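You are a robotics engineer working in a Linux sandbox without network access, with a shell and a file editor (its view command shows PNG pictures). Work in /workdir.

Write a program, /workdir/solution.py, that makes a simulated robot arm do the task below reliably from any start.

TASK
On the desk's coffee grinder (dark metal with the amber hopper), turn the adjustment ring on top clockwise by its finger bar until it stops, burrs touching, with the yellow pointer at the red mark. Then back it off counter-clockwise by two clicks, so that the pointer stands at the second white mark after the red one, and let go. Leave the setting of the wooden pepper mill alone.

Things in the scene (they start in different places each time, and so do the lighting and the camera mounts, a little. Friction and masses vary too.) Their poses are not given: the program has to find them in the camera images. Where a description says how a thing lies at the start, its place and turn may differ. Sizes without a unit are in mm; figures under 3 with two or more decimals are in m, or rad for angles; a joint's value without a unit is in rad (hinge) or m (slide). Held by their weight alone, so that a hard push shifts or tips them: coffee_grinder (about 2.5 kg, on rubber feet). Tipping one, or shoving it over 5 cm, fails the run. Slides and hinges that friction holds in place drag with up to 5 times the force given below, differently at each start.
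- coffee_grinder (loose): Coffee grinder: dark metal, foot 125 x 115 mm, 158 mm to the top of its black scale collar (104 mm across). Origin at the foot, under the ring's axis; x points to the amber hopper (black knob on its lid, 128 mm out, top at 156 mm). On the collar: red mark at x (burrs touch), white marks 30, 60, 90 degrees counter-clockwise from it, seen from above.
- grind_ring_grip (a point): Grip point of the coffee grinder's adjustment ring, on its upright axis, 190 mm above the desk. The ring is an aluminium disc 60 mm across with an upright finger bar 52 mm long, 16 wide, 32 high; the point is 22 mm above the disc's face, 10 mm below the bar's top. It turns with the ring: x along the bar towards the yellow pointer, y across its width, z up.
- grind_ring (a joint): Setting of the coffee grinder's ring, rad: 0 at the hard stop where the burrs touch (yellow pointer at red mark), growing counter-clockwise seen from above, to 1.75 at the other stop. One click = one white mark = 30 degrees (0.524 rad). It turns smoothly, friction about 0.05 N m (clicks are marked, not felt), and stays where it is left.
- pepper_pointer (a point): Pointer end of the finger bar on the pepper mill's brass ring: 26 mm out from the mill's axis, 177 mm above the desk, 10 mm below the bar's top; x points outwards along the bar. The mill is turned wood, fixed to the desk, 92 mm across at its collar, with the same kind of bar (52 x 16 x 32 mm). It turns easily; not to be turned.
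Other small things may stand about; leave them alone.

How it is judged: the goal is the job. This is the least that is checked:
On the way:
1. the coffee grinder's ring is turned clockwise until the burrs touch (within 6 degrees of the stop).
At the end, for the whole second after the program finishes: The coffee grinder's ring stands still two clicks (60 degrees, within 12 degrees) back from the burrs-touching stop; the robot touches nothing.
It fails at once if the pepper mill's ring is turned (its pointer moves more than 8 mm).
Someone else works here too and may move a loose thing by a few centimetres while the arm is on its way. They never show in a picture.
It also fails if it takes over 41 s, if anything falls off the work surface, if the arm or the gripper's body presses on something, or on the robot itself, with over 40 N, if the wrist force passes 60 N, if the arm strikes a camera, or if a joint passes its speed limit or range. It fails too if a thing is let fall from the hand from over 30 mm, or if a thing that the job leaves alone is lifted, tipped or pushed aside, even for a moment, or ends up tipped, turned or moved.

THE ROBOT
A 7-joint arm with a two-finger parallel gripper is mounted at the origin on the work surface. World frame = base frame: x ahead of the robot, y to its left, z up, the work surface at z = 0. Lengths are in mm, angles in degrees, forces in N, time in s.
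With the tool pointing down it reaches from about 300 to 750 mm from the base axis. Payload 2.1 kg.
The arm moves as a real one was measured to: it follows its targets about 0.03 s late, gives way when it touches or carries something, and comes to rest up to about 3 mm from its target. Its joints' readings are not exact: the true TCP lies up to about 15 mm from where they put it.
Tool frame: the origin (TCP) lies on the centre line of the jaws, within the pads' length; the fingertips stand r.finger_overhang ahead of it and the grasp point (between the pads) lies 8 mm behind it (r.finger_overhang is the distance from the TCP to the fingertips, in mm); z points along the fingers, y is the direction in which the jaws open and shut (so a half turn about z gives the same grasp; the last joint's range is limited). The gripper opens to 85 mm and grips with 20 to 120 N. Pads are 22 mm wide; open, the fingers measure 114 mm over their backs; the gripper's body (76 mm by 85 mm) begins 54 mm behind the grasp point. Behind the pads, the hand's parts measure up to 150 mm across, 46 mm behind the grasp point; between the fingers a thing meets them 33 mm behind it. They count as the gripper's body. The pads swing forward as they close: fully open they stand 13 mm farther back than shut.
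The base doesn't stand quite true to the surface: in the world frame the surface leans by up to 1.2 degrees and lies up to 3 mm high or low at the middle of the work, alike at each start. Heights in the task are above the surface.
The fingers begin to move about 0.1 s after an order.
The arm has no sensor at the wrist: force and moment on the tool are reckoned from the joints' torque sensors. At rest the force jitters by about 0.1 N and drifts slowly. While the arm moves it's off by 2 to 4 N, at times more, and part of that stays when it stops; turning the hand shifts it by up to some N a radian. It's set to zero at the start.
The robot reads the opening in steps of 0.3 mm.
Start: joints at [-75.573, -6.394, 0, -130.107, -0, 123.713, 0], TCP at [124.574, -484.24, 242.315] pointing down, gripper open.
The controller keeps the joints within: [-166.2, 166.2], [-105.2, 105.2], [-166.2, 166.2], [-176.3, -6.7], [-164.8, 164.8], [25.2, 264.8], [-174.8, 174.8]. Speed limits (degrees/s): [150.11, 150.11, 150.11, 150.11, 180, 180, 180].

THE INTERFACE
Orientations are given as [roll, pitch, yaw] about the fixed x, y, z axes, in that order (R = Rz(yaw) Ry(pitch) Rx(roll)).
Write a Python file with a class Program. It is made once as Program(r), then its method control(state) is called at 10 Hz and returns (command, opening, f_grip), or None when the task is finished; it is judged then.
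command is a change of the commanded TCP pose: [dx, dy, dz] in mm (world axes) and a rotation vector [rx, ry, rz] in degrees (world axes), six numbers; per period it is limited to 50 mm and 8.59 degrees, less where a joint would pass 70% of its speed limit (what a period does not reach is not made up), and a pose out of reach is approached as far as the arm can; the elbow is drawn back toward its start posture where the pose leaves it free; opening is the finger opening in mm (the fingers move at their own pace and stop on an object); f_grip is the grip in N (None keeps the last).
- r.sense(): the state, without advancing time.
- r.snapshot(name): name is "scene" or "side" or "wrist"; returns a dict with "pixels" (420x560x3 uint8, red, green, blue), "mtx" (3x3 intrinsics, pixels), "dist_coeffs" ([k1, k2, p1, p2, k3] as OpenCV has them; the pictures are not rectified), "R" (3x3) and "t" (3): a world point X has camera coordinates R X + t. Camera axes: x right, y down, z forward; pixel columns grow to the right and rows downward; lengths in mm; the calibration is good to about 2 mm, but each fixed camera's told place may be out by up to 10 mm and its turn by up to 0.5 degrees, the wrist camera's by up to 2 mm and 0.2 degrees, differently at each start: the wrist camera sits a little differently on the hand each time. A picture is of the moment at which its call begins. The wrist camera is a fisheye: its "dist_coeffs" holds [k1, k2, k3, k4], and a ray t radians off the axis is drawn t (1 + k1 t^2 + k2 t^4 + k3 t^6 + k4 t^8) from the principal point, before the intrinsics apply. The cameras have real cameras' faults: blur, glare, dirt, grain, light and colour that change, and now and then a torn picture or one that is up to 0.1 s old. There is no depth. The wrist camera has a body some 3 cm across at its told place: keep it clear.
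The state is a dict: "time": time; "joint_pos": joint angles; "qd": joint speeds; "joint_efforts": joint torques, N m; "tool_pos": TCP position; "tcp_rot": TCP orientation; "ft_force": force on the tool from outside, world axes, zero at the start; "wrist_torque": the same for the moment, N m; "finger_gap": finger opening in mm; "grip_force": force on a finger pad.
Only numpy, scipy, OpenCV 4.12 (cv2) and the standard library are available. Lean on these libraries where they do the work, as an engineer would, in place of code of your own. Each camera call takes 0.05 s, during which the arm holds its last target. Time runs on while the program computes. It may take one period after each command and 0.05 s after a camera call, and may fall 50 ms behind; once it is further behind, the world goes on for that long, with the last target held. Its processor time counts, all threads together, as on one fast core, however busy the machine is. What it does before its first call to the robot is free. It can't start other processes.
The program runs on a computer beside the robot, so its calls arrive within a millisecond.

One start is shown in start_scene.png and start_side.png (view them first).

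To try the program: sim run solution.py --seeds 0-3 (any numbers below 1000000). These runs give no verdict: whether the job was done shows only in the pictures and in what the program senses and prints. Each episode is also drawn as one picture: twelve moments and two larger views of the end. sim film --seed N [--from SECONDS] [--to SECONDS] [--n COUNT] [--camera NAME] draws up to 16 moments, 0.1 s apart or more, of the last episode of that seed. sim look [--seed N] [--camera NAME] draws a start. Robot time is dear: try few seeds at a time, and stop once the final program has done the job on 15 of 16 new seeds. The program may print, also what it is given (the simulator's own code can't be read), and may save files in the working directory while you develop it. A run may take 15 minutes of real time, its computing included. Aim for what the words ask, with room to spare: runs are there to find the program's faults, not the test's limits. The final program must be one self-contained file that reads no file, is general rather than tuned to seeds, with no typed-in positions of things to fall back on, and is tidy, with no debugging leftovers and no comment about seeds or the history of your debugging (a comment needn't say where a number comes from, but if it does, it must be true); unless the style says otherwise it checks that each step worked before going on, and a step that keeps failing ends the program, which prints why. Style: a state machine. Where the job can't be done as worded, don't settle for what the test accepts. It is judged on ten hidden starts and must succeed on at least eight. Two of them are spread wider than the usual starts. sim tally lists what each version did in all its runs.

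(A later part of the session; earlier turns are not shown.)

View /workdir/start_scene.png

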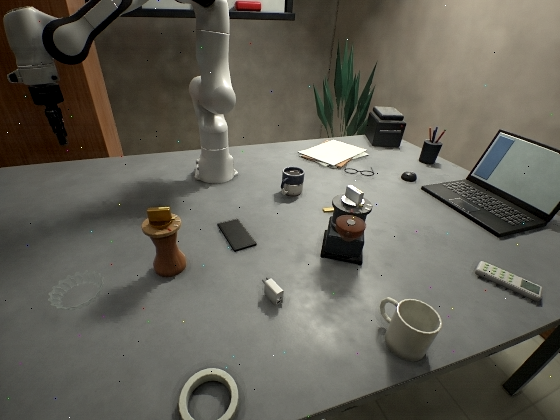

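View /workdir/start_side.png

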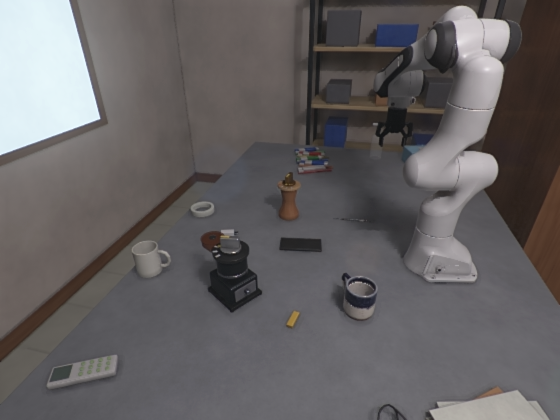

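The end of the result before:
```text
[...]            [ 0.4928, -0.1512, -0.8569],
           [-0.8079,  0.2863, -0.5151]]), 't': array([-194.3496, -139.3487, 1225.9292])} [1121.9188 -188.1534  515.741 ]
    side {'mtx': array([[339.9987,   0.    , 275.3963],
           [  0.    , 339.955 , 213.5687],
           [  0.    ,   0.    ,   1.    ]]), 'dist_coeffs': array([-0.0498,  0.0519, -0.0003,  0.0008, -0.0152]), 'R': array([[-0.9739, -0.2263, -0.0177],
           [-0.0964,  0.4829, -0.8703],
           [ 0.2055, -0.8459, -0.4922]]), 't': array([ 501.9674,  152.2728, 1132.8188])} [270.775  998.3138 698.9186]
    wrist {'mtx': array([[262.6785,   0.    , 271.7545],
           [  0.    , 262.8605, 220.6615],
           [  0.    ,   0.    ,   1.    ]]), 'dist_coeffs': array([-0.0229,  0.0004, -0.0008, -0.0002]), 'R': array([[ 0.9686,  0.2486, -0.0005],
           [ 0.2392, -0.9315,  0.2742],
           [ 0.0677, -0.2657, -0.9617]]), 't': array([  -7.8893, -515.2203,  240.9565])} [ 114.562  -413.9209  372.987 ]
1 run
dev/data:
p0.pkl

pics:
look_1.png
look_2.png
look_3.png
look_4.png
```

```bash
cd /workdir; cat > dev/t.py <<'E'
import pickle,numpy as np
d=pickle.load(open('dev/data/p0.pkl','rb'))
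c=d['scene']
def bp(u,v,z):
    r=c['R'].T@np.linalg.solve(c['mtx'],[u,v,1.]); o=-c['R'].T@c['t']
    return o+r*(z-o[2])/r[2]
for n,p in dict(s1bar=(149,213,195),s1hop=(160,245,150),s1pep=(342,200,180),s2bar=(331,180,195),s2hop=(321,205,150),s3bar=(190,186,195),s3hop=(195,211,150),s0bar=(354,192,195),s0h=(350,222,150),hour=(400,195,130)).items(): print(n,bp(*p).round())
E
python3 dev/t.py
```

```text
s1bar [ 538. -239.  195.]
s1hop [ 602. -225.  150.]
s1pep [585. 223. 180.]
s2bar [495. 242. 195.]
s2hop [545. 189. 150.]
s3bar [ 424. -137.  195.]
s3hop [ 480. -136.  150.]
s0bar [579. 259. 195.]
s0h [643. 214. 150.]
hour [528. 474. 130.]
```

```bash
cd /workdir; cat > dev/probe1.py <<'E'
import numpy as np, pickle, time
from scipy.spatial.transform import Rotation as Ro
np.set_printoptions(precision=2,suppress=True,linewidth=150)
def down(y): return Ro.from_euler('xyz',[180,0,y],degrees=True)
class Program:
    def __init__(s,r):
        s.r=r; s.log=[]; s.g=s.run()
    def control(s,st):
        s.st=st
        return next(s.g,None)
    def move(s,p,y,op=85):
        p=np.array(p,float)
        d=p-s.p; w=(down(y)*s.R.inv()).as_rotvec(degrees=True)
        n=int(max(np.linalg.norm(d)/22,np.linalg.norm(w)/4,3))
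        u=np.diff((1-np.cos(np.linspace(0,np.pi,n+1)))/2)
        for k in u: yield (list(d*k)+list(w*k),op,None)
        s.p=p; s.R=down(y)
        for k in range(4): yield ([0]*6,op,None)
        print(s.st['time'],p,y,s.st['tool_pos'],s.st['tcp_rot'],s.st['ft_force'],s.st['wrist_torque'],s.st['joint_pos'])
    def snap(s,cams=('wrist',)):
        s.log.append(dict(st=s.st,**{c:s.r.snapshot(c) for c in cams}))
    def run(s):
        s.p=s.st['tool_pos'].copy(); s.R=Ro.from_euler('xyz',s.st['tcp_rot'],degrees=True)
        s.snap(('scene','side','wrist'))
        yield from s.move((400,-300,400),-20); s.snap()
        yield from s.move((500,0,400),0); s.snap(('scene','side','wrist'))
        yield from s.move((538,-239,330),0); s.snap()
        yield from s.move((538,-239,270),0); s.snap()
        yield from s.move((538,-239,270),60,45); s.snap()
        yield from s.move((538,-239,240),60,45); s.snap(('scene','side','wrist'))
        yield from s.move((590,-239,250),0,85); s.snap()
        yield from s.move((585,223,300),0,85); s.snap()
        pickle.dump(s.log,open('/workdir/dev/data/p1.pkl','wb'))
E
sim run dev/probe1.py --seeds 1
cat > dev/t.py <<'E'
import pickle,numpy as np,cv2
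from scipy.spatial.transform import Rotation as Ro
L=pickle.load(open('dev/data/p1.pkl','rb'))
ims=[]
for d in L:
    c=d['wrist']; Rt=Ro.from_euler('xyz',d['st']['tcp_rot'],degrees=True).as_matrix()
    print((Rt.T@(-c['R'].T@c['t']-d['st']['tool_pos'])).round(2), Ro.from_matrix(c['R']@Rt).as_rotvec(degrees=True).round(2))
    ims.append(c['pixels'][...,::-1])
cv2.imwrite('pics/a.png',np.vstack([np.hstack(ims[i:i+3]) for i in (0,3,6)]))
E
python3 dev/t.py
```

View /workdir/pics/a.png

```text
seed 1: ran (14.85 s)
  peaks (forces smoothed over 0.04 s; joint_speed as a share of its limit): {'wrist_N': 5.04, 'joint_speed': 0.38}
  printed:
    2.15 [ 400. -300.  400.] -20 [ 400.47 -300.36  400.19] [-180.     -0.19  -19.98] [ 1.59  3.68 -0.84] [0.17 0.05 0.31] [ -49.52  -11.53   11.4  -111.9     2.37  100.76  -18.8 ]
    4.0 [500.   0. 400.] 0 [499.72  -0.32 399.9 ] [-179.96   -0.1     0.01] [ 1.15  6.52 -0.11] [0.22 0.03 0.53] [ -21.33  -12.09   19.14 -111.98    4.05  100.61   -3.33]
    5.65 [ 538. -239.  330.] 0 [ 538.72 -240.12  329.53] [-179.95   -0.16   -0.06] [-0.06  5.4   0.16] [0.15 0.05 0.44] [ -26.42    5.18    2.45 -103.02   -0.11  108.32  -23.88]
    6.4 [ 538. -239.  270.] 0 [ 537.2  -239.38  270.33] [-179.92    0.06    0.  ] [0.28 6.08 1.18] [ 0.16 -0.08  0.48] [ -25.9     6.91    1.94 -109.5    -0.2   116.32  -23.88]
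    8.25 [ 538. -239.  270.] 60 [ 538.57 -240.06  269.65] [179.88  -0.04  59.87] [-1.17  8.5   0.59] [0.22 0.08 0.59] [ -27.01    7.06    3.1  -109.47   -0.4   116.64  -83.62]
    9.0 [ 538. -239.  240.] 60 [ 538.12 -239.84  240.43] [179.94  -0.02  59.87] [-1.48  8.49 -0.78] [0.17 0.17 0.59] [ -26.36    8.47    2.43 -112.02   -0.4   120.54  -83.62]
    10.95 [ 590. -239.  250.] 0 [ 589.92 -240.11  249.84] [179.85  -0.14   0.01] [ 1.89  6.2  -0.97] [0.22 0.09 0.54] [ -20.56   16.1    -1.73 -100.      0.44  116.28  -22.43]
    13.5 [585. 223. 300.] 0 [585.18 221.93 299.38] [179.88  -0.16  -0.12] [2.52 6.84 1.6 ] [ 0.2  -0.14  0.6 ] [ 11.25  12.61  10.58 -97.79  -2.63 110.28  22.61]
seed 1 drawn, picture: /workdir/pics/film_2_1.png
1 run
[ -70.09   -7.83 -131.28] [ 12.57 -12.52  89.33]
[ -70.09   -7.83 -131.28] [ 12.57 -12.52  89.33]
[ -70.12   -7.57 -131.33] [ 12.57 -12.53  89.31]
[ -70.09   -7.83 -131.28] [ 12.57 -12.52  89.33]
[ -70.1    -7.83 -131.28] [ 12.57 -12.52  89.33]
[ -70.09   -7.83 -131.27] [ 12.57 -12.52  89.33]
[ -70.17   -7.82 -130.95] [ 12.54 -12.54  89.32]
[ -70.1    -7.83 -131.28] [ 12.57 -12.52  89.33]
[ -70.09   -7.83 -131.28] [ 12.57 -12.52  89.33]
```

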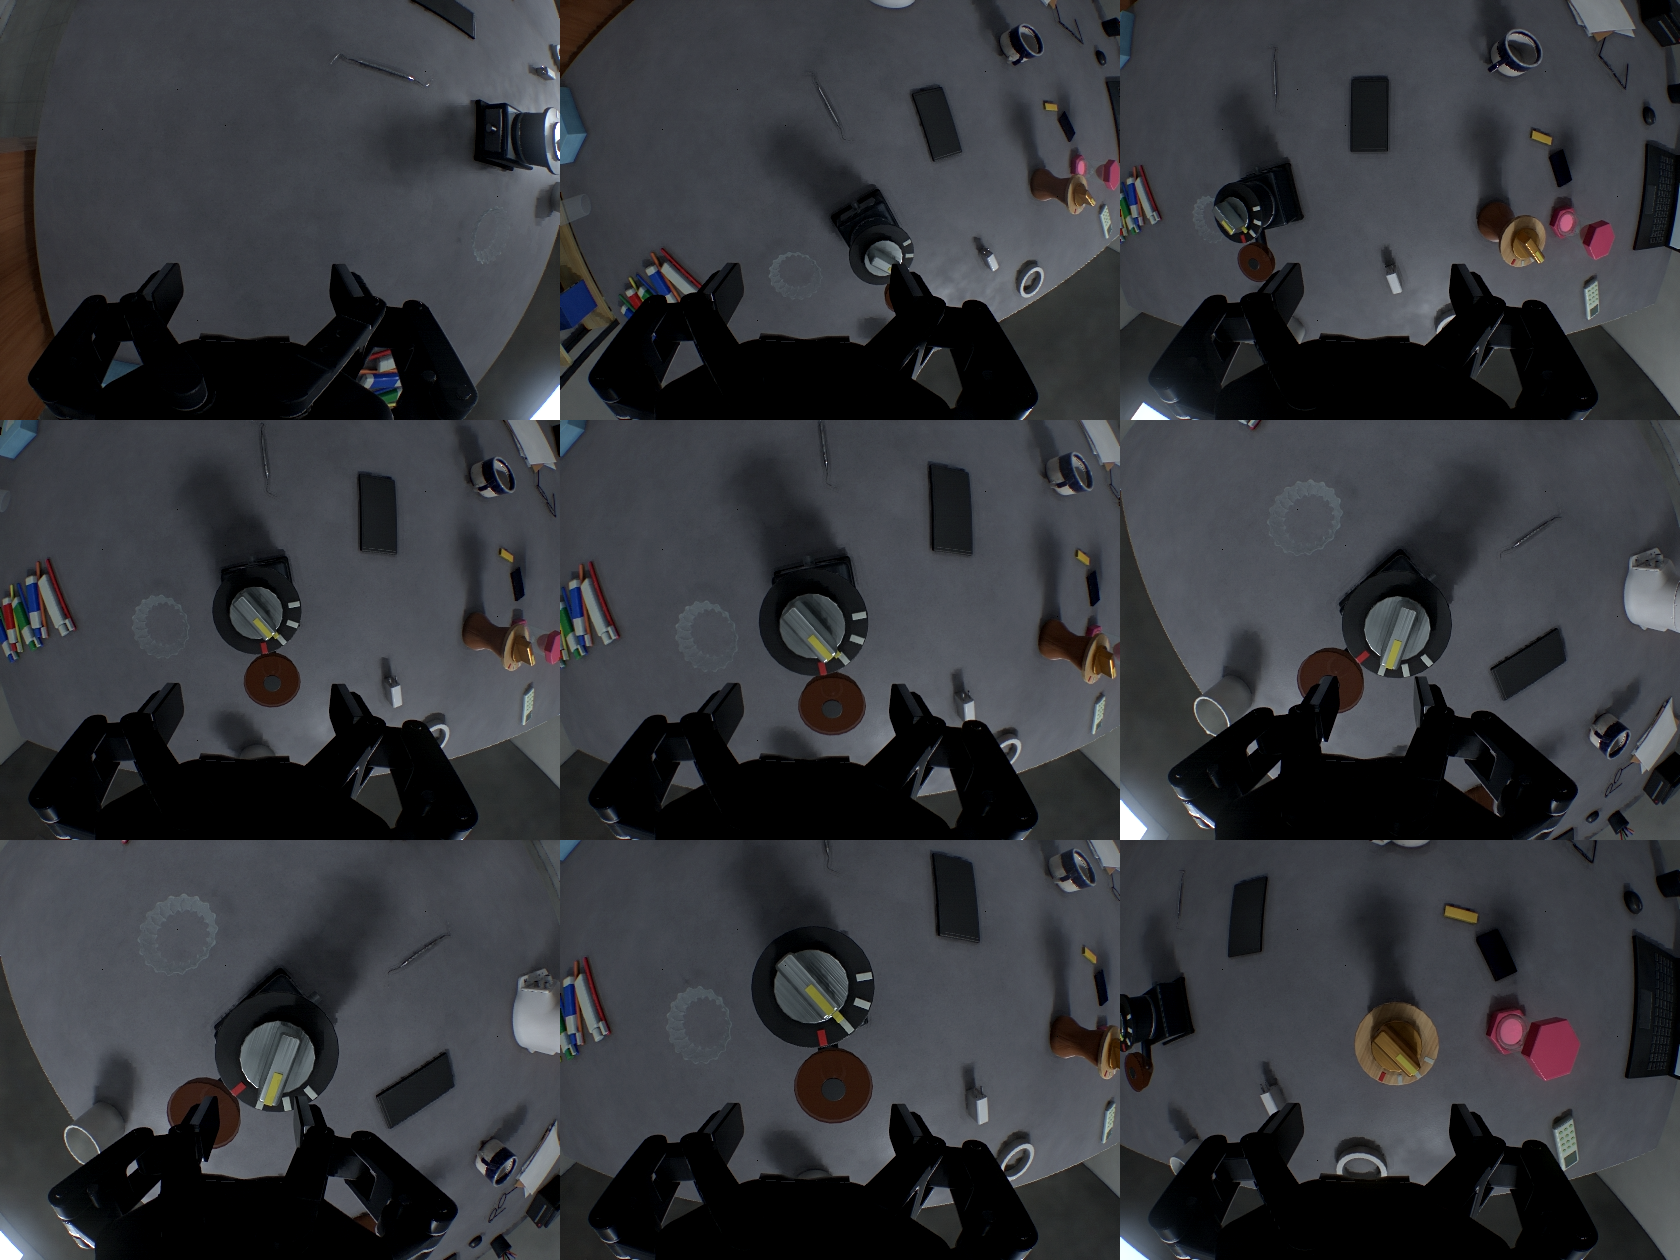

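```bash
cd /workdir; cat > dev/t.py <<'E'
import pickle,numpy as np,cv2
L=pickle.load(open('dev/data/p1.pkl','rb'))
def crop(im,u,v,h): 
    return cv2.resize(((im[v-h:v+h,u-h:u+h,::-1]/255.)**.7*255).astype(np.uint8),(540,540),interpolation=cv2.INTER_CUBIC)
w=lambda i:L[i]['wrist']['pixels']
a=[crop(w(7),255,155,80),crop(w(6),275,215,80),crop(w(4),255,205,80),crop(w(2),120,220,65),crop(L[6]['scene']['pixels'],152,225,70),crop(L[0]['side']['pixels'],280,210,100)]
cv2.imwrite('pics/a.png',np.vstack([np.hstack(a[:3]),np.hstack(a[3:])]))
E
python3 dev/t.py
```

View /workdir/pics/a.png

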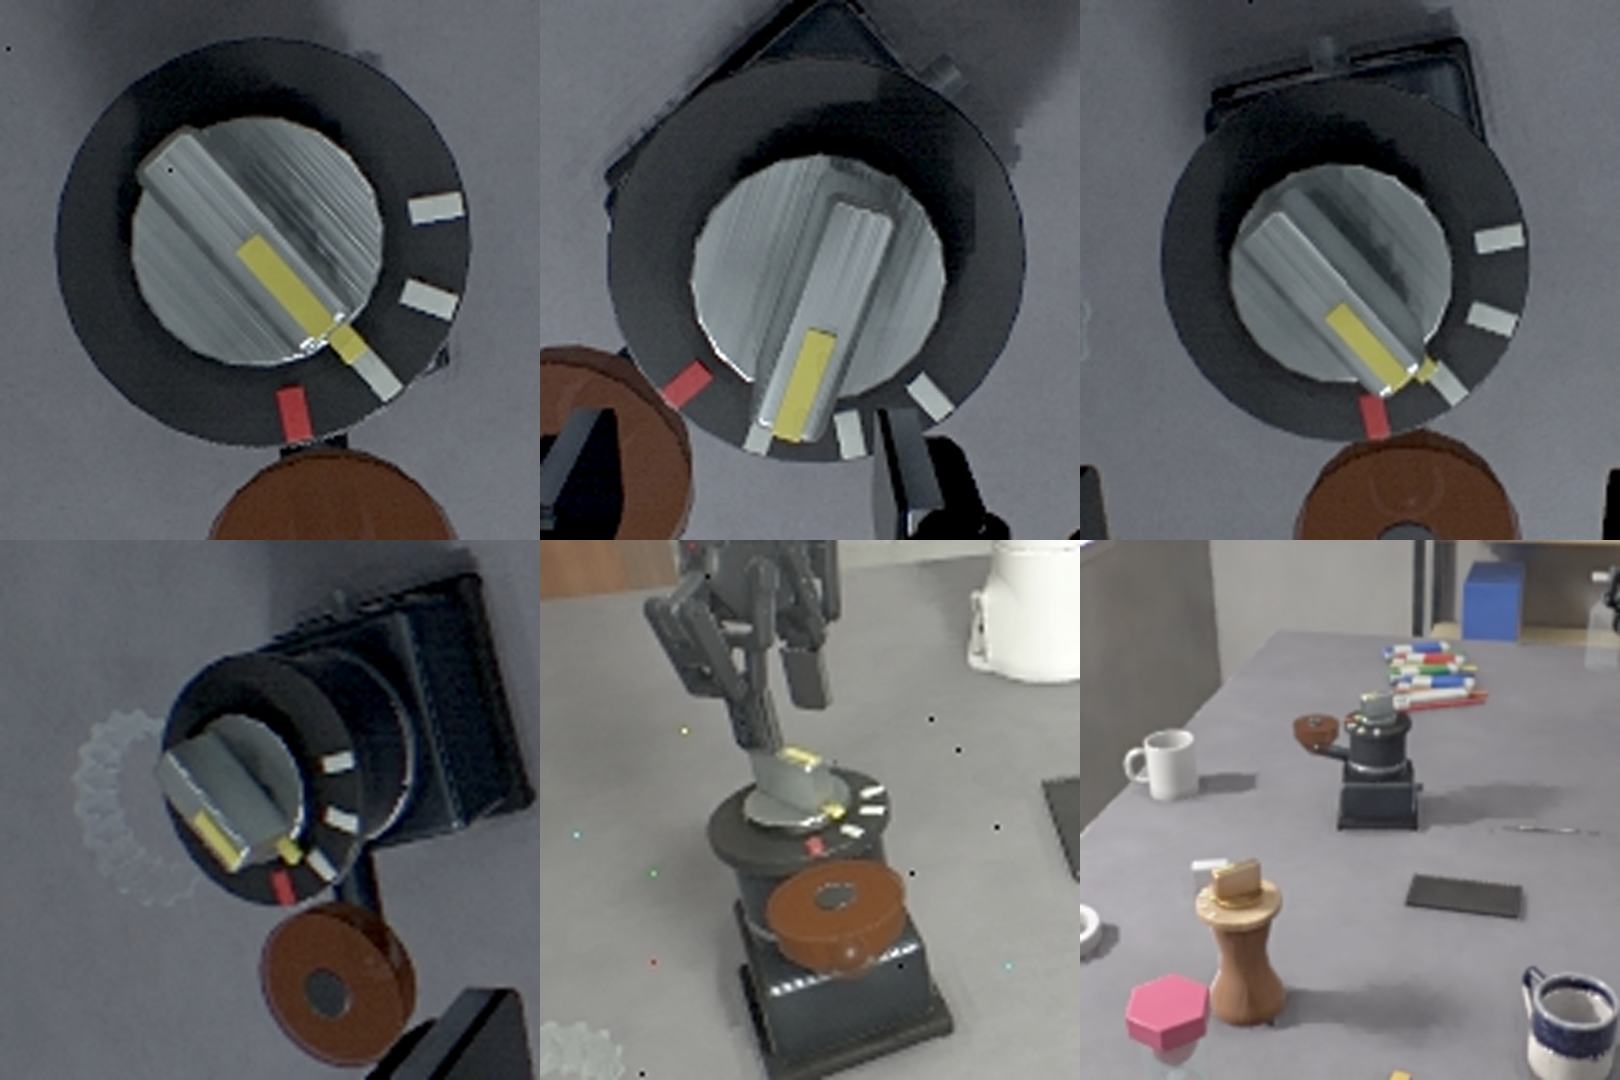

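```bash
cd /workdir; cat > dev/t.py <<'E'
import pickle,numpy as np,cv2
from scipy.optimize import least_squares
from scipy.ndimage import map_coordinates
L=pickle.load(open('dev/data/p1.pkl','rb'))
def proj(c,P):
    return cv2.fisheye.projectPoints(P.reshape(1,-1,3).astype(float),cv2.Rodrigues(c['R'])[0],c['t'],c['mtx'],c['dist_coeffs'])[0].reshape(P.shape[:-1]+(2,))
def bp(c,uv,z):
    n=cv2.fisheye.undistortPoints(np.array(uv,float).reshape(1,-1,2),c['mtx'],c['dist_coeffs'])[0]
    r=np.c_[n,np.ones(len(n))]@c['R']; o=-c['R'].T@c['t']
    return o+r*((z-o[2])/r[:,2])[:,None]
out={}
for i,uv in ((3,(256,190)),(4,(253,202)),(5,(276,204)),(6,(277,212)),(7,(252,146))):
    c=L[i]['wrist']; g=c['pixels'].astype(float).mean(2)
    x=bp(c,uv,158)[0]
    a=np.radians(np.arange(0,360,3)); D=np.c_[np.cos(a),np.sin(a),0*a]
    for w in (8,4,2.5):
        s=np.arange(-w,w,.1)
        P=x+D[:,None]*(52+s)[None,:,None]; u=proj(c,P)
        v=map_coordinates(g,[u[...,1],u[...,0]],order=3); d=np.gradient(v,axis=1); k=d.argmax(1)
        e=u[np.arange(len(a)),k]; ok=d.max(1)>1.5
        f=lambda p: np.linalg.norm(bp(c,e[ok],p[2])[:,:2]-p[:2],axis=1)-52
        r=least_squares(f,x,loss='cauchy',f_scale=.3); x=r.x
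    print(i,x.round(2),ok.sum(),np.median(abs(r.fun))); out[i]=x
def rect(i,dz,h=60,res=.2,off=(0,0)):
    s=np.arange(-h,h,res); X,Y=np.meshgrid(s+off[0],-s+off[1])
    u=proj(L[i]['wrist'],out[i]+np.stack([X,Y,0*X+dz],-1)).astype(np.float32)
    im=cv2.remap(L[i]['wrist']['pixels'],u,None,cv2.INTER_CUBIC)
    return im,X,Y
def blobs(m,X,Y):
    n,l=cv2.connectedComponents(m.astype(np.uint8))
    for k in range(1,n):
        p=np.c_[X[l==k],Y[l==k]]
        if len(p)<300: continue
        (cx,cy),(w,h),an=cv2.minAreaRect(p.astype(np.float32)); ev,V=np.linalg.eigh(np.cov(p.T)); m0=p.mean(0)
        print('   r %.1f ang %.1f size %s dir %.1f'%(np.hypot(*m0),np.degrees(np.arctan2(m0[1],m0[0])),np.sqrt(12*ev).round(1),np.degrees(np.arctan2(V[1,1],V[0,1]))%180))
ims=[]
for i in (7,4,5):
    im,X,Y=rect(i,0); f=im.astype(float); print(i,'marks'); blobs((f[...,0]>75)&(np.hypot(X,Y)>36)&(np.hypot(X,Y)<52.5),X,Y); ims.append(im)
    for dz in (10,42):
        im,X,Y=rect(i,dz); f=im.astype(float); print(i,'yellow',dz); blobs(f[...,:2].min(2)-f[...,2]>35,X,Y)
    ims.append(im)
    im,X,Y=rect(i,-2,60,.2,(90,15)); f=im.astype(float); print('hopper'); blobs(f[...,0]-f[...,2]>20,X,Y)
cv2.imwrite('pics/a.png',np.vstack([np.hstack(ims[::2]),np.hstack(ims[1::2])])[...,::-1])
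E
python3 dev/t.py
```

View /workdir/pics/a.png

```text
3 [ 519.11 -250.53  162.34] 95 0.20697779639927916
4 [ 518.97 -249.75  162.81] 101 0.19604220295920527
5 [ 520.23 -247.61  162.16] 102 0.19449085301103253
6 [ 520.19 -247.29  162.46] 102 0.20600479009724282
7 [ 518.71 -249.6   162.  ] 119 0.10506065701071066
7 marks
   r 44.3 ang 101.1 size [ 6. 13.] dir 101.3
   r 44.4 ang 71.1 size [ 6.2 13.4] dir 71.2
   r 43.4 ang 41.0 size [ 6.2 15.2] dir 42.9
   r 44.7 ang 11.1 size [ 6.1 13.5] dir 10.7
7 yellow 10
   r 17.2 ang 36.7 size [ 6.9 37.4] dir 44.4
7 yellow 42
   r 16.4 ang 44.1 size [ 5.9 31.7] dir 44.4
hopper
   r 91.4 ang 11.4 size [62. 64.] dir 176.3
   r 44.7 ang 10.8 size [ 7.5 14.4] dir 10.7
4 marks
   r 44.1 ang 100.4 size [ 6. 13.] dir 101.7
   r 44.6 ang 70.3 size [ 6.4 13.4] dir 71.0
   r 42.1 ang 25.8 size [15.2 36.4] dir 117.5
4 yellow 10
   r 35.4 ang 40.9 size [3.  6.2] dir 143.5
   r 21.4 ang 20.4 size [ 6.8 27.8] dir 41.4
4 yellow 42
   r 27.4 ang 54.9 size [2.6 5.3] dir 142.7
   r 13.4 ang 41.8 size [ 5.9 24. ] dir 41.4
hopper
   r 88.6 ang 11.4 size [60.8 68.6] dir 8.0
   r 36.5 ang 26.8 size [ 6.  16.3] dir 91.9
5 marks
   r 44.7 ang 100.5 size [ 6.2 13.2] dir 101.1
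   r 45.2 ang 70.9 size [ 6.4 13.9] dir 71.3
   r 42.0 ang 45.4 size [11.2 19.3] dir 0.9
   r 45.5 ang 12.1 size [ 6.7 14.4] dir 12.9
5 yellow 10
   r 24.6 ang 51.4 size [ 6.9 28.3] dir 41.4
5 yellow 42
   r 13.8 ang 44.5 size [ 5.9 24.3] dir 41.4
hopper
   r 83.4 ang 8.9 size [49.8 68.3] dir 122.3
   r 46.2 ang 12.3 size [ 7.5 15.9] dir 10.6
```

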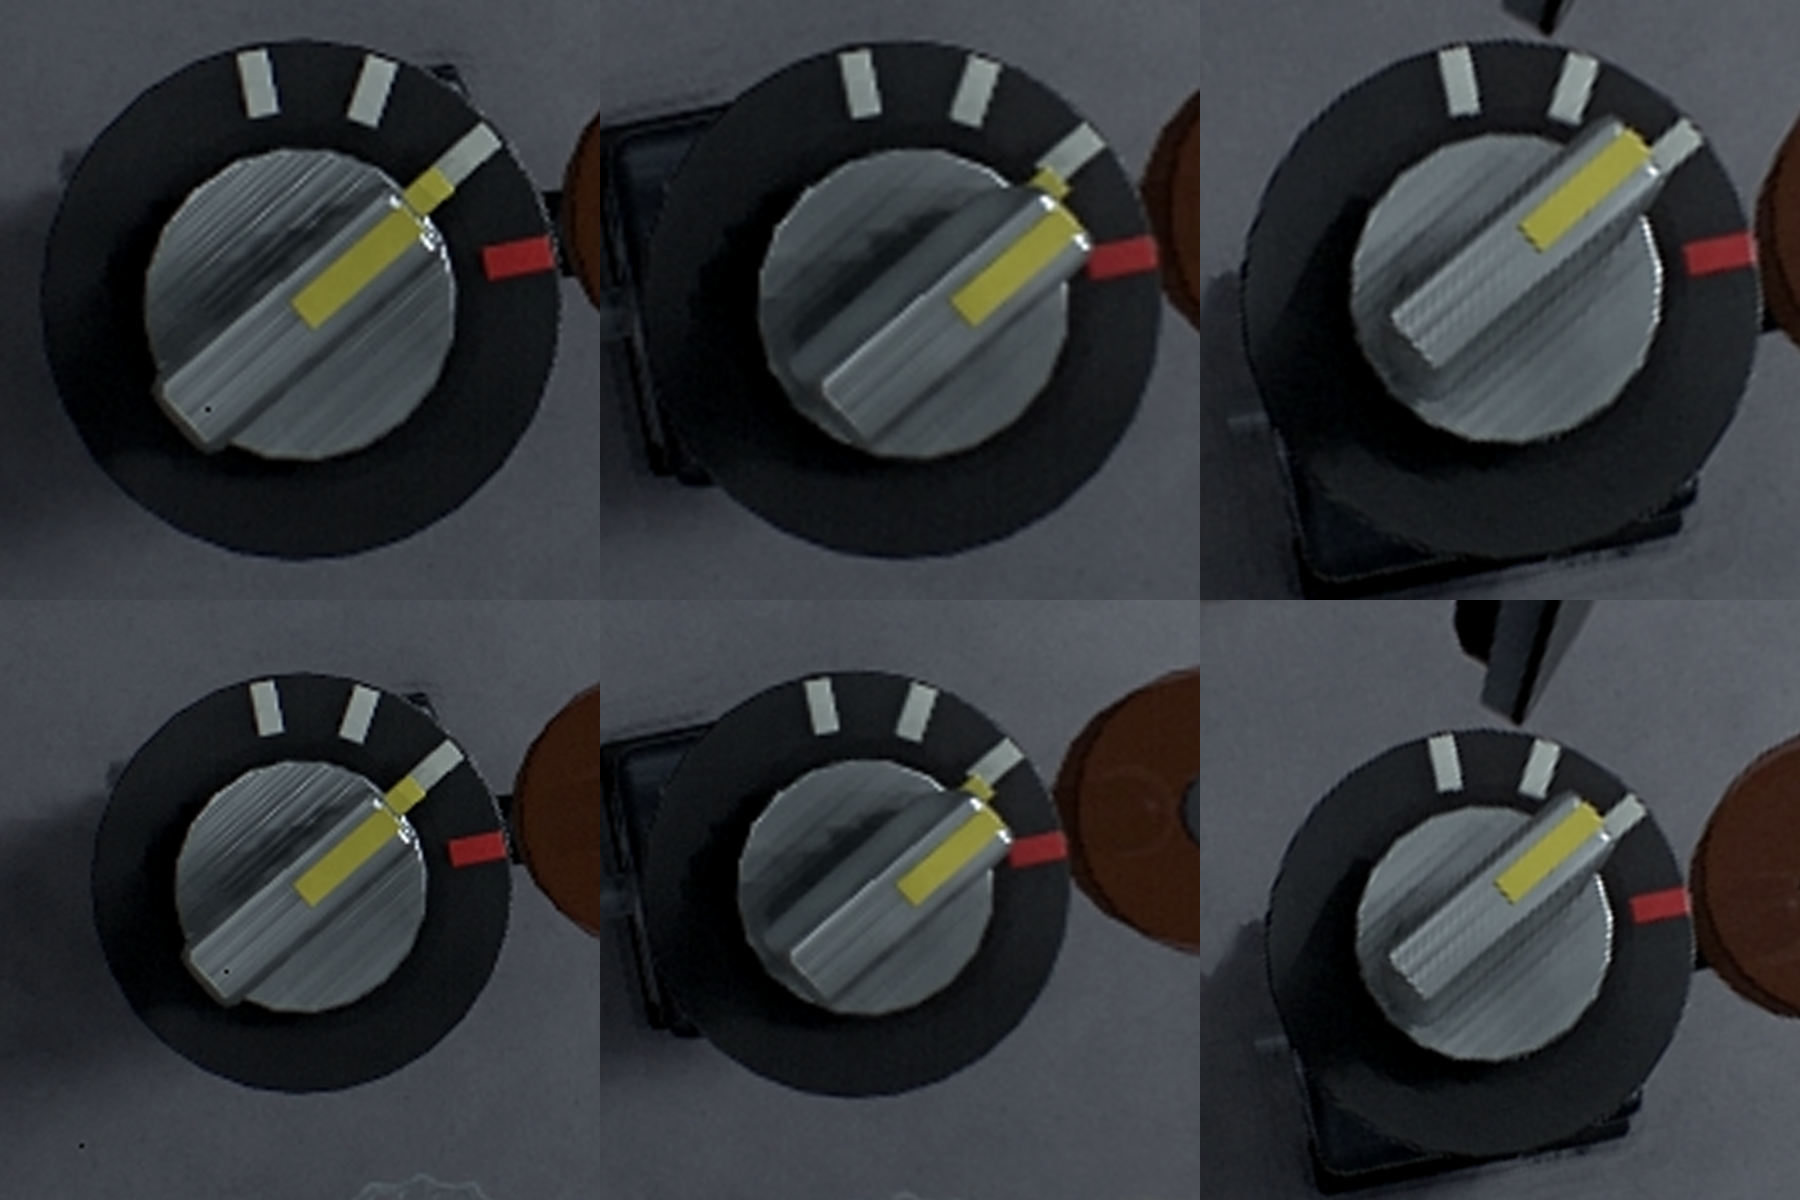

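```bash
cd /workdir; cat > solution.py <<'E'
"""Set the coffee grinder: clockwise to the stop, then two clicks back.

The wrist camera finds the grinder and reads its ring. The hand grips the
finger bar from above and turns about the ring's axis. After each turn it lets
go and reads the ring again, and that reading decides what comes next.

Units: mm, degrees, N, N m, s. Angles grow counter-clockwise seen from above.
"""
from dataclasses import dataclass

import cv2
import numpy as np
from scipy.ndimage import gaussian_filter1d
from scipy.optimize import least_squares
from scipy.spatial.transform import Rotation

# The grinder. Heights other than COLLAR_HEIGHT count from the collar's top.
COLLAR_HEIGHT = 158.0
COLLAR_RADIUS = 52.0
DISC_RADIUS, DISC_TOP = 30.0, 10.0
BAR_LENGTH, BAR_WIDTH, BAR_TOP = 52.0, 16.0, 42.0
GRIP_HEIGHT = 32.0
CLICK = 30.0
RING_TRAVEL = 100.0
GOAL_SETTING = 2 * CLICK
# Measured in wrist pictures.
MARK_INNER, MARK_OUTER = 38.0, 51.0
STRIPE_INNER, STRIPE_OUTER = 2.0, 26.0
PAINT_WIDTH = 6.0
HOPPER_OFFSET, HOPPER_RADIUS = 93.0, 33.0

# Motion.
PERIOD = 0.1
TIME_LIMIT = 41.0
TRAVEL_SPEED, DESCENT_SPEED, YAW_SPEED = 400.0, 90.0, 100.0  # peak, per second
SURVEY_POSES = ((590, 0, 420), (540, -250, 400), (540, 250, 400), (420, 0, 420))
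HOVER_HEIGHT = BAR_TOP + 50.0
CALIBRATION_TURN = 75.0
MAX_CAMERA_ERROR = 5.0
CENTRING_TOLERANCE, HEIGHT_TOLERANCE, YAW_TOLERANCE = 0.7, 3.0, 1.5
MAX_SHIFT_AROUND_BAR = 12.0
BUMP_FORCE = 12.0

# Gripping and turning.
WIDE_OPEN = 85.0
GRIP_FORCE = 50.0
TURN_SPEED, CREEP_SPEED = 50.0, 10.0
CREEP_ZONE = 6.0
MAX_OVERRUN = 6.0
STOP_TORQUE = 0.25
JAM_TORQUE, JAM_FORCE = 1.0, 25.0
SETTING_TOLERANCE = 3.0
MAX_ENTRIES = 6


def wrap(angle):
    return (angle + 180.0) % 360.0 - 180.0


def heading(angle):
    """Horizontal unit vector(s) at the given angle(s)."""
    a = np.radians(angle)
    return np.stack([np.cos(a), np.sin(a), np.zeros_like(a)], axis=-1)


def about_z(angle):
    return Rotation.from_euler("z", angle, degrees=True)


# ------------------------------------------------------------------ perception

@dataclass
class Grinder:
    """Pose of the collar's top face, and the setting of the ring."""
    centre: np.ndarray
    yaw: float
    setting: float
    lean: tuple = (0.0, 0.0)

    @classmethod
    def from_vector(cls, v):
        return cls(v[:3], v[3], v[4], tuple(v[5:]))

    @property
    def vector(self):
        return np.r_[self.centre, self.yaw, self.setting, self.lean]

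    @property
    def rotation(self):
        return Rotation.from_euler("zxy", [self.yaw, *self.lean], degrees=True)

    @property
    def grip_point(self):
        return self.centre + self.rotation.apply([0, 0, GRIP_HEIGHT])

    def to_world(self, points, on_ring):
        """Place model points; those flagged on_ring turn with the ring."""
        turned = points @ about_z(self.setting).as_matrix().T
        points = np.where(on_ring[:, None], turned, points)
        return self.centre + points @ self.rotation.as_matrix().T


class Picture:
    """A wrist picture, balanced to a grey desk, with its fisheye geometry."""

    def __init__(self, shot):
        self.shot = shot
        rgb = shot["pixels"].astype(np.float32)
        self.rgb = rgb / np.maximum(np.median(rgb[20:260:4, 100:460:4], axis=(0, 1)), 8)
        self.eye = -shot["R"].T @ shot["t"]

    def project(self, points):
        local = points.reshape(1, -1, 3) @ self.shot["R"].T + self.shot["t"]
        local[..., 2] = np.maximum(local[..., 2], 1.0)
        pixels = cv2.fisheye.distortPoints(local[..., :2] / local[..., 2:],
                                           self.shot["mtx"], self.shot["dist_coeffs"])
        return pixels.reshape(points.shape[:-1] + (2,))

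    def colours(self, grid):
        """Red, green and blue seen at a two-dimensional array of world points."""
        seen = cv2.remap(self.rgb, self.project(grid).astype(np.float32), None,
                         cv2.INTER_CUBIC, borderValue=(1, 1, 1))
        return np.maximum(seen, 0).transpose(2, 0, 1)


def find_candidates(picture, middle, reach, count=3, cell=2.5):
    """Likeliest (centre, yaw) of the grinder in a top view of the collar's plane."""
    pad = int(HOPPER_OFFSET / cell) + 1
    half = int(reach / cell)
    steps = np.arange(-half - pad, half + pad + 1) * cell
    x, y = np.meshgrid(steps, steps, indexing="ij")
    plane = middle + np.dstack([x, y, np.zeros_like(x)])
    r, g, b = picture.colours(plane)

    def ring_mean(image, inner, outer):
        n = int(outer / cell)
        radius = cell * np.hypot(*np.mgrid[-n:n + 1, -n:n + 1])
        kernel = ((radius >= inner) & (radius <= outer)).astype(np.float32)
        return cv2.filter2D(image, -1, kernel / kernel.sum())

    def spot(image):
        peaks = cv2.morphologyEx(image, cv2.MORPH_TOPHAT, np.ones((5, 5)))
        return cv2.dilate(cv2.blur(peaks, (2, 2)), np.ones((2, 2)))

    def cue(response, full):
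        return np.clip(response / full, 0, 1)

    def at(image, offset):
        i, j = pad + np.round(offset[:2] / cell).astype(int)
        return image[i:i + 2 * half + 1, j:j + 2 * half + 1]

    total = r + g + b + 0.3
    light, amber = np.log(total), (r - b) / total
    collar_ring = (DISC_RADIUS + 4, COLLAR_RADIUS - 3)
    collar = (cue(ring_mean(light, 0, DISC_RADIUS - 3) - ring_mean(light, *collar_ring), 1.0)
              - cue(ring_mean(amber, *collar_ring), 0.15))
    hopper = cue(ring_mean(amber, 12, HOPPER_RADIUS - 4)
                 - ring_mean(amber, HOPPER_RADIUS + 6, HOPPER_RADIUS + 14), 0.3)
    red = cue(spot((r - g) / total), 0.35)
    white = cue(spot(np.log(np.minimum(g, b) + 0.1)), 1.2)

    mark_radius = (MARK_INNER + MARK_OUTER) / 2
    best = np.zeros((2 * half + 1,) * 2, np.float32)
    best_yaw = np.zeros_like(best)
    for yaw in np.arange(-180.0, 180.0, 4.0):
        score = at(hopper, HOPPER_OFFSET * heading(yaw)) + at(red, mark_radius * heading(yaw))
        for click in (1, 2, 3):
            score += 0.5 * at(white, mark_radius * heading(yaw + click * CLICK))
        best_yaw[score > best] = yaw
        best = np.maximum(best, score)
    best += 1.5 * at(collar, np.zeros(2))

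    for _ in range(count):
        i, j = np.unravel_index(best.argmax(), best.shape)
        yield plane[i + pad, j + pad], float(best_yaw[i, j])
        cv2.circle(best, (int(j), int(i)), 4, -9.0, -1)


def rough_setting(picture, centre, yaw):
    """The ring setting that puts the bar's stripe on the most yellow."""
    settings = np.arange(-10.0, RING_TRAVEL + 10.0, 2.0)
    along = np.linspace(STRIPE_INNER + 4, STRIPE_OUTER - 2, 10)
    grid = centre + [0, 0, BAR_TOP] + heading(yaw + settings)[:, None] * along[:, None]
    r, g, b = picture.colours(grid)
    return settings[gaussian_filter1d((np.minimum(r, g) - b).mean(axis=1), 3).argmax()]


RIM, DISC, RED_MARK, WHITE_MARK, STRIPE = range(5)


def edge_model():
    """Points on the grinder's edges: place, direction to the brighter side, part."""
    edges = []
    for angle in np.arange(0.0, 360.0, 6.0):
        out = heading(angle)
        if angle % CLICK or angle > 3 * CLICK:
            edges.append((COLLAR_RADIUS * out, out, RIM))
        if angle % 12 == 0 and abs(wrap(angle)) > 15:
            edges.append((DISC_RADIUS * out + [0, 0, DISC_TOP], -out, DISC))

    def paint(angle, inner, outer, height, samples, part):
        out, across, up = heading(angle), heading(angle + 90), np.array([0, 0, height])
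        for side in (-1, 1):
            edges.append((inner * out + side * across + up, out, part))
            for radius in np.linspace(inner + 2, outer - 2, samples):
                place = radius * out + side * PAINT_WIDTH / 2 * across + up
                edges.append((place, -side * across, part))

    for click in range(4):
        paint(click * CLICK, MARK_INNER, MARK_OUTER, 0, 5, WHITE_MARK if click else RED_MARK)
    paint(0.0, STRIPE_INNER, STRIPE_OUTER, BAR_TOP, 14, STRIPE)
    return tuple(np.array(column) for column in zip(*edges))


EDGE_POINTS, EDGE_NORMALS, EDGE_PARTS = edge_model()
ON_RING = np.isin(EDGE_PARTS, (DISC, STRIPE))


def visible_edges(picture, grinder, points, normals):
    """Edges that are not behind the bar; of the disc, only its far outline."""
    sight = picture.eye - points
    hidden = (EDGE_PARTS == DISC) & (np.sum(sight * normals, axis=1) < -10)
    to_ring = (grinder.rotation * about_z(grinder.setting)).inv()
    for height in np.linspace(DISC_TOP, BAR_TOP, 5):
        rise = (grinder.centre[2] + height - points[:, 2]) / sight[:, 2]
        x, y, _ = to_ring.apply(points + sight * rise[:, None] - grinder.centre).T
        hidden |= (abs(x) < BAR_LENGTH / 2 + 2) & (abs(y) < BAR_WIDTH / 2 + 2)
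    return ~hidden | (EDGE_PARTS == STRIPE)


def fit_grinder(picture, grinder):
    """Fit the edge model to a picture from a near guess; None if it doesn't match."""
    for span in (6.0, 3.5, 2.0):
        points = grinder.to_world(EDGE_POINTS, ON_RING)
        normals = grinder.to_world(EDGE_POINTS + EDGE_NORMALS, ON_RING) - points
        visible = visible_edges(picture, grinder, points, normals)

        step = 0.1
        offsets = np.arange(-span, span, step)
        r, g, b = picture.colours(points[:, None] + offsets[:, None] * normals[:, None])
        part = EDGE_PARTS[:, None]
        profile = np.select([part == STRIPE, part == RED_MARK],
                            [np.minimum(r, g) - b, r - 0.5 * g], (r + g + b) / 3)
        slope = gaussian_filter1d(profile, 0.5 / step, axis=1, order=1, mode="nearest") / step
        found = visible & (slope.max(axis=1) > 0.05)
        if found.sum() < 40:
            return None
        targets = picture.project(points + offsets[slope.argmax(axis=1), None] * normals)
        tangents = picture.project(points + np.cross(normals, [0, 0, 1])) - picture.project(points)
        across = tangents[:, ::-1] * [1, -1] / np.linalg.norm(tangents, axis=1, keepdims=True)

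        def misses(v):
            pixels = picture.project(Grinder.from_vector(v).to_world(EDGE_POINTS, ON_RING))
            return np.sum((pixels - targets) * across, axis=1)

        def robust_misses(v):
            # The lean is held near zero outside the robust loss.
            miss, scale = misses(v)[found], span / 6
            return np.r_[scale * np.sign(miss) * np.sqrt(np.log1p((miss / scale) ** 2)), 0.4 * v[5:]]

        fit = least_squares(robust_misses, grinder.vector, method="lm", ftol=1e-3, max_nfev=100)
        grinder = Grinder.from_vector(fit.x)

    matched = found & (abs(misses(fit.x)) < 0.8)

    def share(*parts):
        chosen = visible & np.isin(EDGE_PARTS, parts)
        return matched[chosen].sum() / max(chosen.sum(), 1)

    plausible = (abs(grinder.centre[2] - COLLAR_HEIGHT) < 35
                 and -8 < grinder.setting < RING_TRAVEL + 8)
    grinder.q = [round(float(share(p)), 2) for p in range(5)]
    if plausible and share(RIM, DISC) > 0.45 and share(RED_MARK, WHITE_MARK) > 0.5 and share(STRIPE) > 0.6:
        return grinder
    return None


def search_grinder(picture, middle, reach):
    """Find and fit the grinder within reach of a point in the collar's plane."""
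    for centre, yaw in find_candidates(picture, middle, reach):
        grinder = fit_grinder(picture, Grinder(centre, yaw, rough_setting(picture, centre, yaw)))
        if grinder:
            return grinder
    return None


# --------------------------------------------------------------- state machine

class Program:
    """Each state is a generator: it yields one arm command per period and
    returns the next state, or None at the end."""

    def __init__(self, r):
        self.r = r
        self.now = None
        self.opening = WIDE_OPEN
        self.grinder = None
        self.camera_error = None  # in the frame of the hand's yaw, once measured
        self.flip = 0.0           # half turns between the bar's yaw and the hand's
        self.burrs_touched = False
        self.trouble = "none"
        self.entries = {}
        self.running = self.survey()

    def control(self, state):
        self.now = state
        while self.running:
            try:
                return list(next(self.running)), self.opening, GRIP_FORCE
            except StopIteration as finished:
                self.running = self.enter(finished.value)
        return None

    def enter(self, state):
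        if state is None:
            return None
        name = state.__name__
        self.entries[name] = self.entries.get(name, 0) + 1
        if self.entries[name] > MAX_ENTRIES:
            return self.give_up(f"step '{name}' keeps failing")
        if self.now["time"] > TIME_LIMIT - 3 and state != self.withdraw:
            return self.give_up("out of time")
        return state()

    def retry(self, state, trouble):
        self.trouble = trouble
        print(f"{self.now['time']:.1f} s: {trouble}")
        return state

    # States.

    def survey(self):
        """Look for the grinder from high above the desk."""
        yield from self.rise(COLLAR_HEIGHT + HOVER_HEIGHT - 15)
        for pose in SURVEY_POSES:
            yield from self.move(pose, np.degrees(np.arctan2(pose[1], pose[0])))
            for _ in range(2):
                picture = Picture(self.r.snapshot("wrist"))
                self.grinder = search_grinder(picture, np.r_[picture.eye[:2], COLLAR_HEIGHT], 420)
                if self.grinder:
                    return self.approach
                yield from self.wait(1)
        yield from self.give_up("the grinder is not to be seen")

    def approach(self):
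        """Hover over the ring, turned away from the yaw of the grip."""
        yield from self.rise(self.hover_point()[2])
        # The last joint is at mid-range when the hand's yaw equals the bearing.
        bearing = np.degrees(np.arctan2(self.grinder.centre[1], self.grinder.centre[0]))
        middle = self.grinder.yaw + RING_TRAVEL / 2
        self.flip = 180.0 * np.round((bearing - middle) / 180.0)
        if abs(wrap(bearing - middle)) < 110:
            self.flip = 360.0 * np.round((bearing - middle) / 360.0)
        aside = CALIBRATION_TURN * (1 if self.grip_yaw() < bearing else -1)
        yield from self.move(self.hover_point(), self.grip_yaw() + aside)
        if not (yield from self.observe()):
            return self.retry(self.survey, "lost sight of the grinder on the way")
        return self.calibrate

    def calibrate(self):
        """Turn to the bar. The ring's apparent shift gives the camera's error."""
        before, yaw_before = self.grinder.grip_point, self.hand_yaw()
        yield from self.move(self.hover_point(), self.grip_yaw())
        if not (yield from self.observe()):
            return self.retry(self.survey, "lost sight of the grinder from above")
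        turn = about_z(self.hand_yaw()).as_matrix() - about_z(yaw_before).as_matrix()
        error = np.linalg.lstsq(turn[:2, :2], (self.grinder.grip_point - before)[:2], rcond=None)[0]
        if np.linalg.norm(error) > MAX_CAMERA_ERROR:
            return self.retry(self.approach, "the grinder moved between two looks")
        self.camera_error = np.r_[error, 0.0]
        self.grinder.centre = self.grinder.centre - about_z(self.hand_yaw()).apply(self.camera_error)
        return self.descend

    def descend(self):
        """Lower the open fingers to either side of the bar."""
        yield from self.rise(self.hover_point()[2])
        for _ in range(3):
            if np.linalg.norm((self.hover_point() - self.now["tool_pos"])[:2]) < MAX_SHIFT_AROUND_BAR / 2:
                break
            yield from self.move(self.hover_point(), self.grip_yaw())
            if not (yield from self.observe()):
                return self.retry(self.survey, "lost sight of the grinder from above")
        if not (yield from self.move(self.grinder.grip_point, self.grip_yaw(), DESCENT_SPEED, guarded=True)):
            return self.retry(self.relocate, "the hand met something on the way down")
        return self.inspect

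    def relocate(self):
        """Go back up and find the ring again."""
        yield from self.rise(self.hover_point()[2])
        if not (yield from self.observe()):
            return self.retry(self.survey, "lost sight of the grinder from above")
        return self.descend

    def inspect(self):
        """With the open fingers around the bar, read the ring and pick the next step."""
        if not (yield from self.observe()):
            return self.retry(self.relocate, "can't read the ring from the grip pose")
        setting = self.grinder.setting
        print(f"{self.now['time']:.1f} s: the ring reads {setting:.1f} degrees")
        if self.entries.get("tighten") and setting < SETTING_TOLERANCE:
            self.burrs_touched = True
        if self.burrs_touched and abs(setting - GOAL_SETTING) < SETTING_TOLERANCE:
            return self.withdraw
        if np.linalg.norm(self.grinder.grip_point - self.now["tool_pos"]) > MAX_SHIFT_AROUND_BAR:
            return self.retry(self.relocate, "the grinder has moved")
        return self.grip

    def grip(self):
        """Centre the hand on the ring's axis and close on the bar."""
        for _ in range(3):
            miss = self.grinder.grip_point - self.now["tool_pos"]
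            if (np.linalg.norm(miss[:2]) < CENTRING_TOLERANCE and abs(miss[2]) < HEIGHT_TOLERANCE
                    and abs(self.grip_yaw() - self.hand_yaw()) < YAW_TOLERANCE):
                break
            yield from self.move(self.grinder.grip_point, self.grip_yaw(), DESCENT_SPEED)
        yield from self.set_fingers(0.0)
        if abs(self.now["finger_gap"] - BAR_WIDTH) > 4:
            return self.retry(self.release, f"the fingers closed to {self.now['finger_gap']:.1f} mm, not on the bar")
        return self.back_off if self.burrs_touched else self.tighten

    def tighten(self):
        """Turn clockwise, slowly at the last, until the torque shows the stop."""
        stop_yaw = self.grip_yaw() - self.grinder.setting
        if not (yield from self.turn(min(stop_yaw + CREEP_ZONE - self.hand_yaw(), 0.0))):
            return self.retry(self.release, "the ring jammed before its stop")
        torques = []
        for _ in range(int((CREEP_ZONE + MAX_OVERRUN) / (CREEP_SPEED * PERIOD))):
            yield np.r_[np.zeros(5), -CREEP_SPEED * PERIOD]
            torques.append(self.now["wrist_torque"][2])
            if len(torques) > 3 and torques[-1] - np.median(torques[:3]) > STOP_TORQUE:
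                print(f"{self.now['time']:.1f} s: felt the stop")
                break
        return self.release

    def back_off(self):
        """Turn the ring to the second white mark."""
        goal_yaw = self.grip_yaw() - self.grinder.setting + GOAL_SETTING
        if not (yield from self.turn(goal_yaw - self.hand_yaw())):
            return self.retry(self.release, "the ring jammed on the way back")
        yield from self.wait(2)
        return self.release

    def release(self):
        """Let go; expect the ring to have turned with the hand."""
        self.grinder.setting = self.hand_yaw() - self.flip - self.grinder.yaw
        yield from self.set_fingers(WIDE_OPEN)
        if self.now["finger_gap"] < WIDE_OPEN - 10:
            return self.retry(self.release, "the fingers did not open")
        return self.inspect

    def withdraw(self):
        yield from self.rise(self.hover_point()[2])
        print(f"{self.now['time']:.1f} s: done")

    def give_up(self, reason):
        print(f"{self.now['time']:.1f} s: giving up: {reason} (last trouble: {self.trouble})")
        yield from self.set_fingers(WIDE_OPEN)
        yield from self.rise(COLLAR_HEIGHT + HOVER_HEIGHT)

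    # Looking.

    def observe(self):
        """Update the grinder from two pictures that agree; False if none do."""
        bias = np.zeros(3)
        if self.camera_error is not None:
            bias = about_z(self.hand_yaw()).apply(self.camera_error)
        known = self.grinder
        guess = Grinder(known.centre + bias, known.yaw, known.setting, known.lean)
        fits = []
        for _ in range(5):
            picture = Picture(self.r.snapshot("wrist"))
            fit = fit_grinder(picture, guess) or search_grinder(picture, guess.centre, 90)
            yield from self.wait(1)
            if not fit:
                continue
            fit.yaw = known.yaw + wrap(fit.yaw - known.yaw)
            for other in fits:
                if np.all(abs(fit.vector - other.vector)[:5] < [1, 1, 2, 1.5, 1.5]):
                    self.grinder = Grinder.from_vector((fit.vector + other.vector) / 2)
                    self.grinder.centre = self.grinder.centre - bias
                    return True
            fits.append(fit)
            guess = fit
        return False

    def hover_point(self):
        return self.grinder.grip_point + [0, 0, HOVER_HEIGHT - GRIP_HEIGHT]

    def grip_yaw(self):
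        return self.grinder.yaw + self.grinder.setting + self.flip

    def hand_yaw(self):
        """The hand's yaw, unwrapped with the help of the last joint."""
        x, y, _ = self.now["tool_pos"]
        rough = np.degrees(np.arctan2(y, x)) - self.now["joint_pos"][6]
        return rough + wrap(self.now["tcp_rot"][2] - rough)

    # Moving.

    @staticmethod
    def wait(periods):
        for _ in range(periods):
            yield np.zeros(6)

    @staticmethod
    def shares(duration_at_peak_speed):
        """Shares of a smooth move, one per period."""
        periods = max(int(np.ceil(duration_at_peak_speed * np.pi / 2 / PERIOD)), 2)
        return np.diff(-np.cos(np.linspace(0, np.pi, periods + 1))) / 2

    def move(self, position, yaw, speed=TRAVEL_SPEED, guarded=False):
        """Move straight, tool down, and settle. False if a guarded move bumps."""
        shift = np.asarray(position, float) - self.now["tool_pos"]
        turn = yaw - self.hand_yaw()
        roll, pitch, present_yaw = self.now["tcp_rot"]
        tilt = (Rotation.from_euler("xyz", [180, 0, present_yaw], degrees=True)
                * Rotation.from_euler("xyz", [roll, pitch, present_yaw], degrees=True).inv())
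        change = np.r_[shift, tilt.as_rotvec(degrees=True)[:2], turn]
        force = self.now["ft_force"].copy()
        for share in self.shares(max(np.linalg.norm(shift) / speed, abs(turn) / YAW_SPEED)):
            yield share * change
            if guarded and np.linalg.norm(self.now["ft_force"] - force) > BUMP_FORCE:
                return False
        yield from self.wait(3)
        return True

    def rise(self, height):
        x, y, z = self.now["tool_pos"]
        if z < height - 10:
            yield from self.move((x, y, height), self.hand_yaw(), TRAVEL_SPEED / 2)

    def turn(self, angle):
        """Turn the hand about its own axis. False if the load shows a jam."""
        force, torque = self.now["ft_force"].copy(), self.now["wrist_torque"][2]
        for share in self.shares(abs(angle) / TURN_SPEED):
            yield np.r_[np.zeros(5), share * angle]
            if (abs(self.now["wrist_torque"][2] - torque) > JAM_TORQUE
                    or np.linalg.norm(self.now["ft_force"] - force) > JAM_FORCE):
                return False
        return True

    def set_fingers(self, opening):
        """Order an opening and wait until the fingers have stopped."""
        self.opening = opening
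        yield from self.wait(3)
        for _ in range(20):
            gap = self.now["finger_gap"]
            yield from self.wait(1)
            if abs(self.now["finger_gap"] - gap) < 0.5:
                break
E
cat > dev/off.py <<'E'
import sys,pickle,time,numpy as np
sys.path.insert(0,'/workdir')
import solution as S
np.set_printoptions(precision=2,suppress=True,linewidth=150)
for d in pickle.load(open('dev/data/p1.pkl','rb')):
    t=time.process_time()
    p=S.Picture(d['wrist']); m=np.r_[p.eye[:2],158]
    g=S.search_grinder(p,m,420); t1=time.process_time()
    print(g and (g.vector,g.q), '%.2f'%(t1-t), [(c[:2],y) for c,y in S.find_candidates(p,m,420)][:1])
    if g:
        t=time.process_time(); g=S.fit_grinder(p,g); print('    ',g and g.vector,'%.3f'%(time.process_time()-t))
E
python3 dev/off.py
```

```text
None 0.52 [(array([ 302.06, -638.92]), 80.0)]
None 0.47 [(array([ 456.85, -626.4 ]), 120.0)]
(array([ 522.88, -253.41,  161.58,   10.73,   30.92,    1.31,   -0.59]), [0.78, 1.0, 1.0, 1.0, 1.0]) 0.46 [(array([ 529.38, -260.35]), 20.0)]
     [ 522.89 -253.48  161.4    10.68   30.19    1.21   -0.7 ] 0.031
(array([ 519.33, -250.48,  161.6 ,   10.63,   30.86,   -0.14,   -0.14]), [0.77, 1.0, 1.0, 1.0, 0.97]) 0.46 [(array([ 520.77, -247.33]), 8.0)]
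     [ 519.32 -250.48  161.6    10.63   30.92   -0.08   -0.17] 0.025
(array([ 519.04, -249.8 ,  162.31,   10.61,   30.66,    0.28,   -0.55]), [0.77, 0.94, 1.0, 1.0, 1.0]) 0.45 [(array([ 522.24, -251.74]), 12.0)]
     [ 519.04 -249.8   162.37   10.61   30.68    0.27   -0.53] 0.021
(array([ 520.29, -247.21,  161.55,   10.94,   30.62,   -0.06,   -0.91]), [0.62, 0.95, 1.0, 1.0, 1.0]) 0.46 [(array([ 518.84, -239.19]), 4.0)]
     [ 520.26 -247.26  161.66   10.97   30.67   -0.05   -0.9 ] 0.021
(array([ 520.13, -246.95,  162.12,   10.94,   30.5 ,   -0.21,   -0.92]), [0.64, 0.84, 0.75, 1.0, 1.0]) 0.46 [(array([ 518.5 , -239.08]), 4.0)]
     [ 520.14 -246.92  162.08   10.97   30.37   -0.19   -0.96] 0.022
(array([ 518.5 , -249.66,  161.59,   10.93,   30.37,   -0.08,   -0.59]), [1.0, 0.95, 1.0, 0.94, 0.93]) 0.46 [(array([ 514.5 , -246.94]), 8.0)]
     [ 518.51 -249.66  161.6    10.94   30.37   -0.09   -0.56] 0.024
None 0.44 [(array([ 589.74, -127.32]), -160.0)]
```

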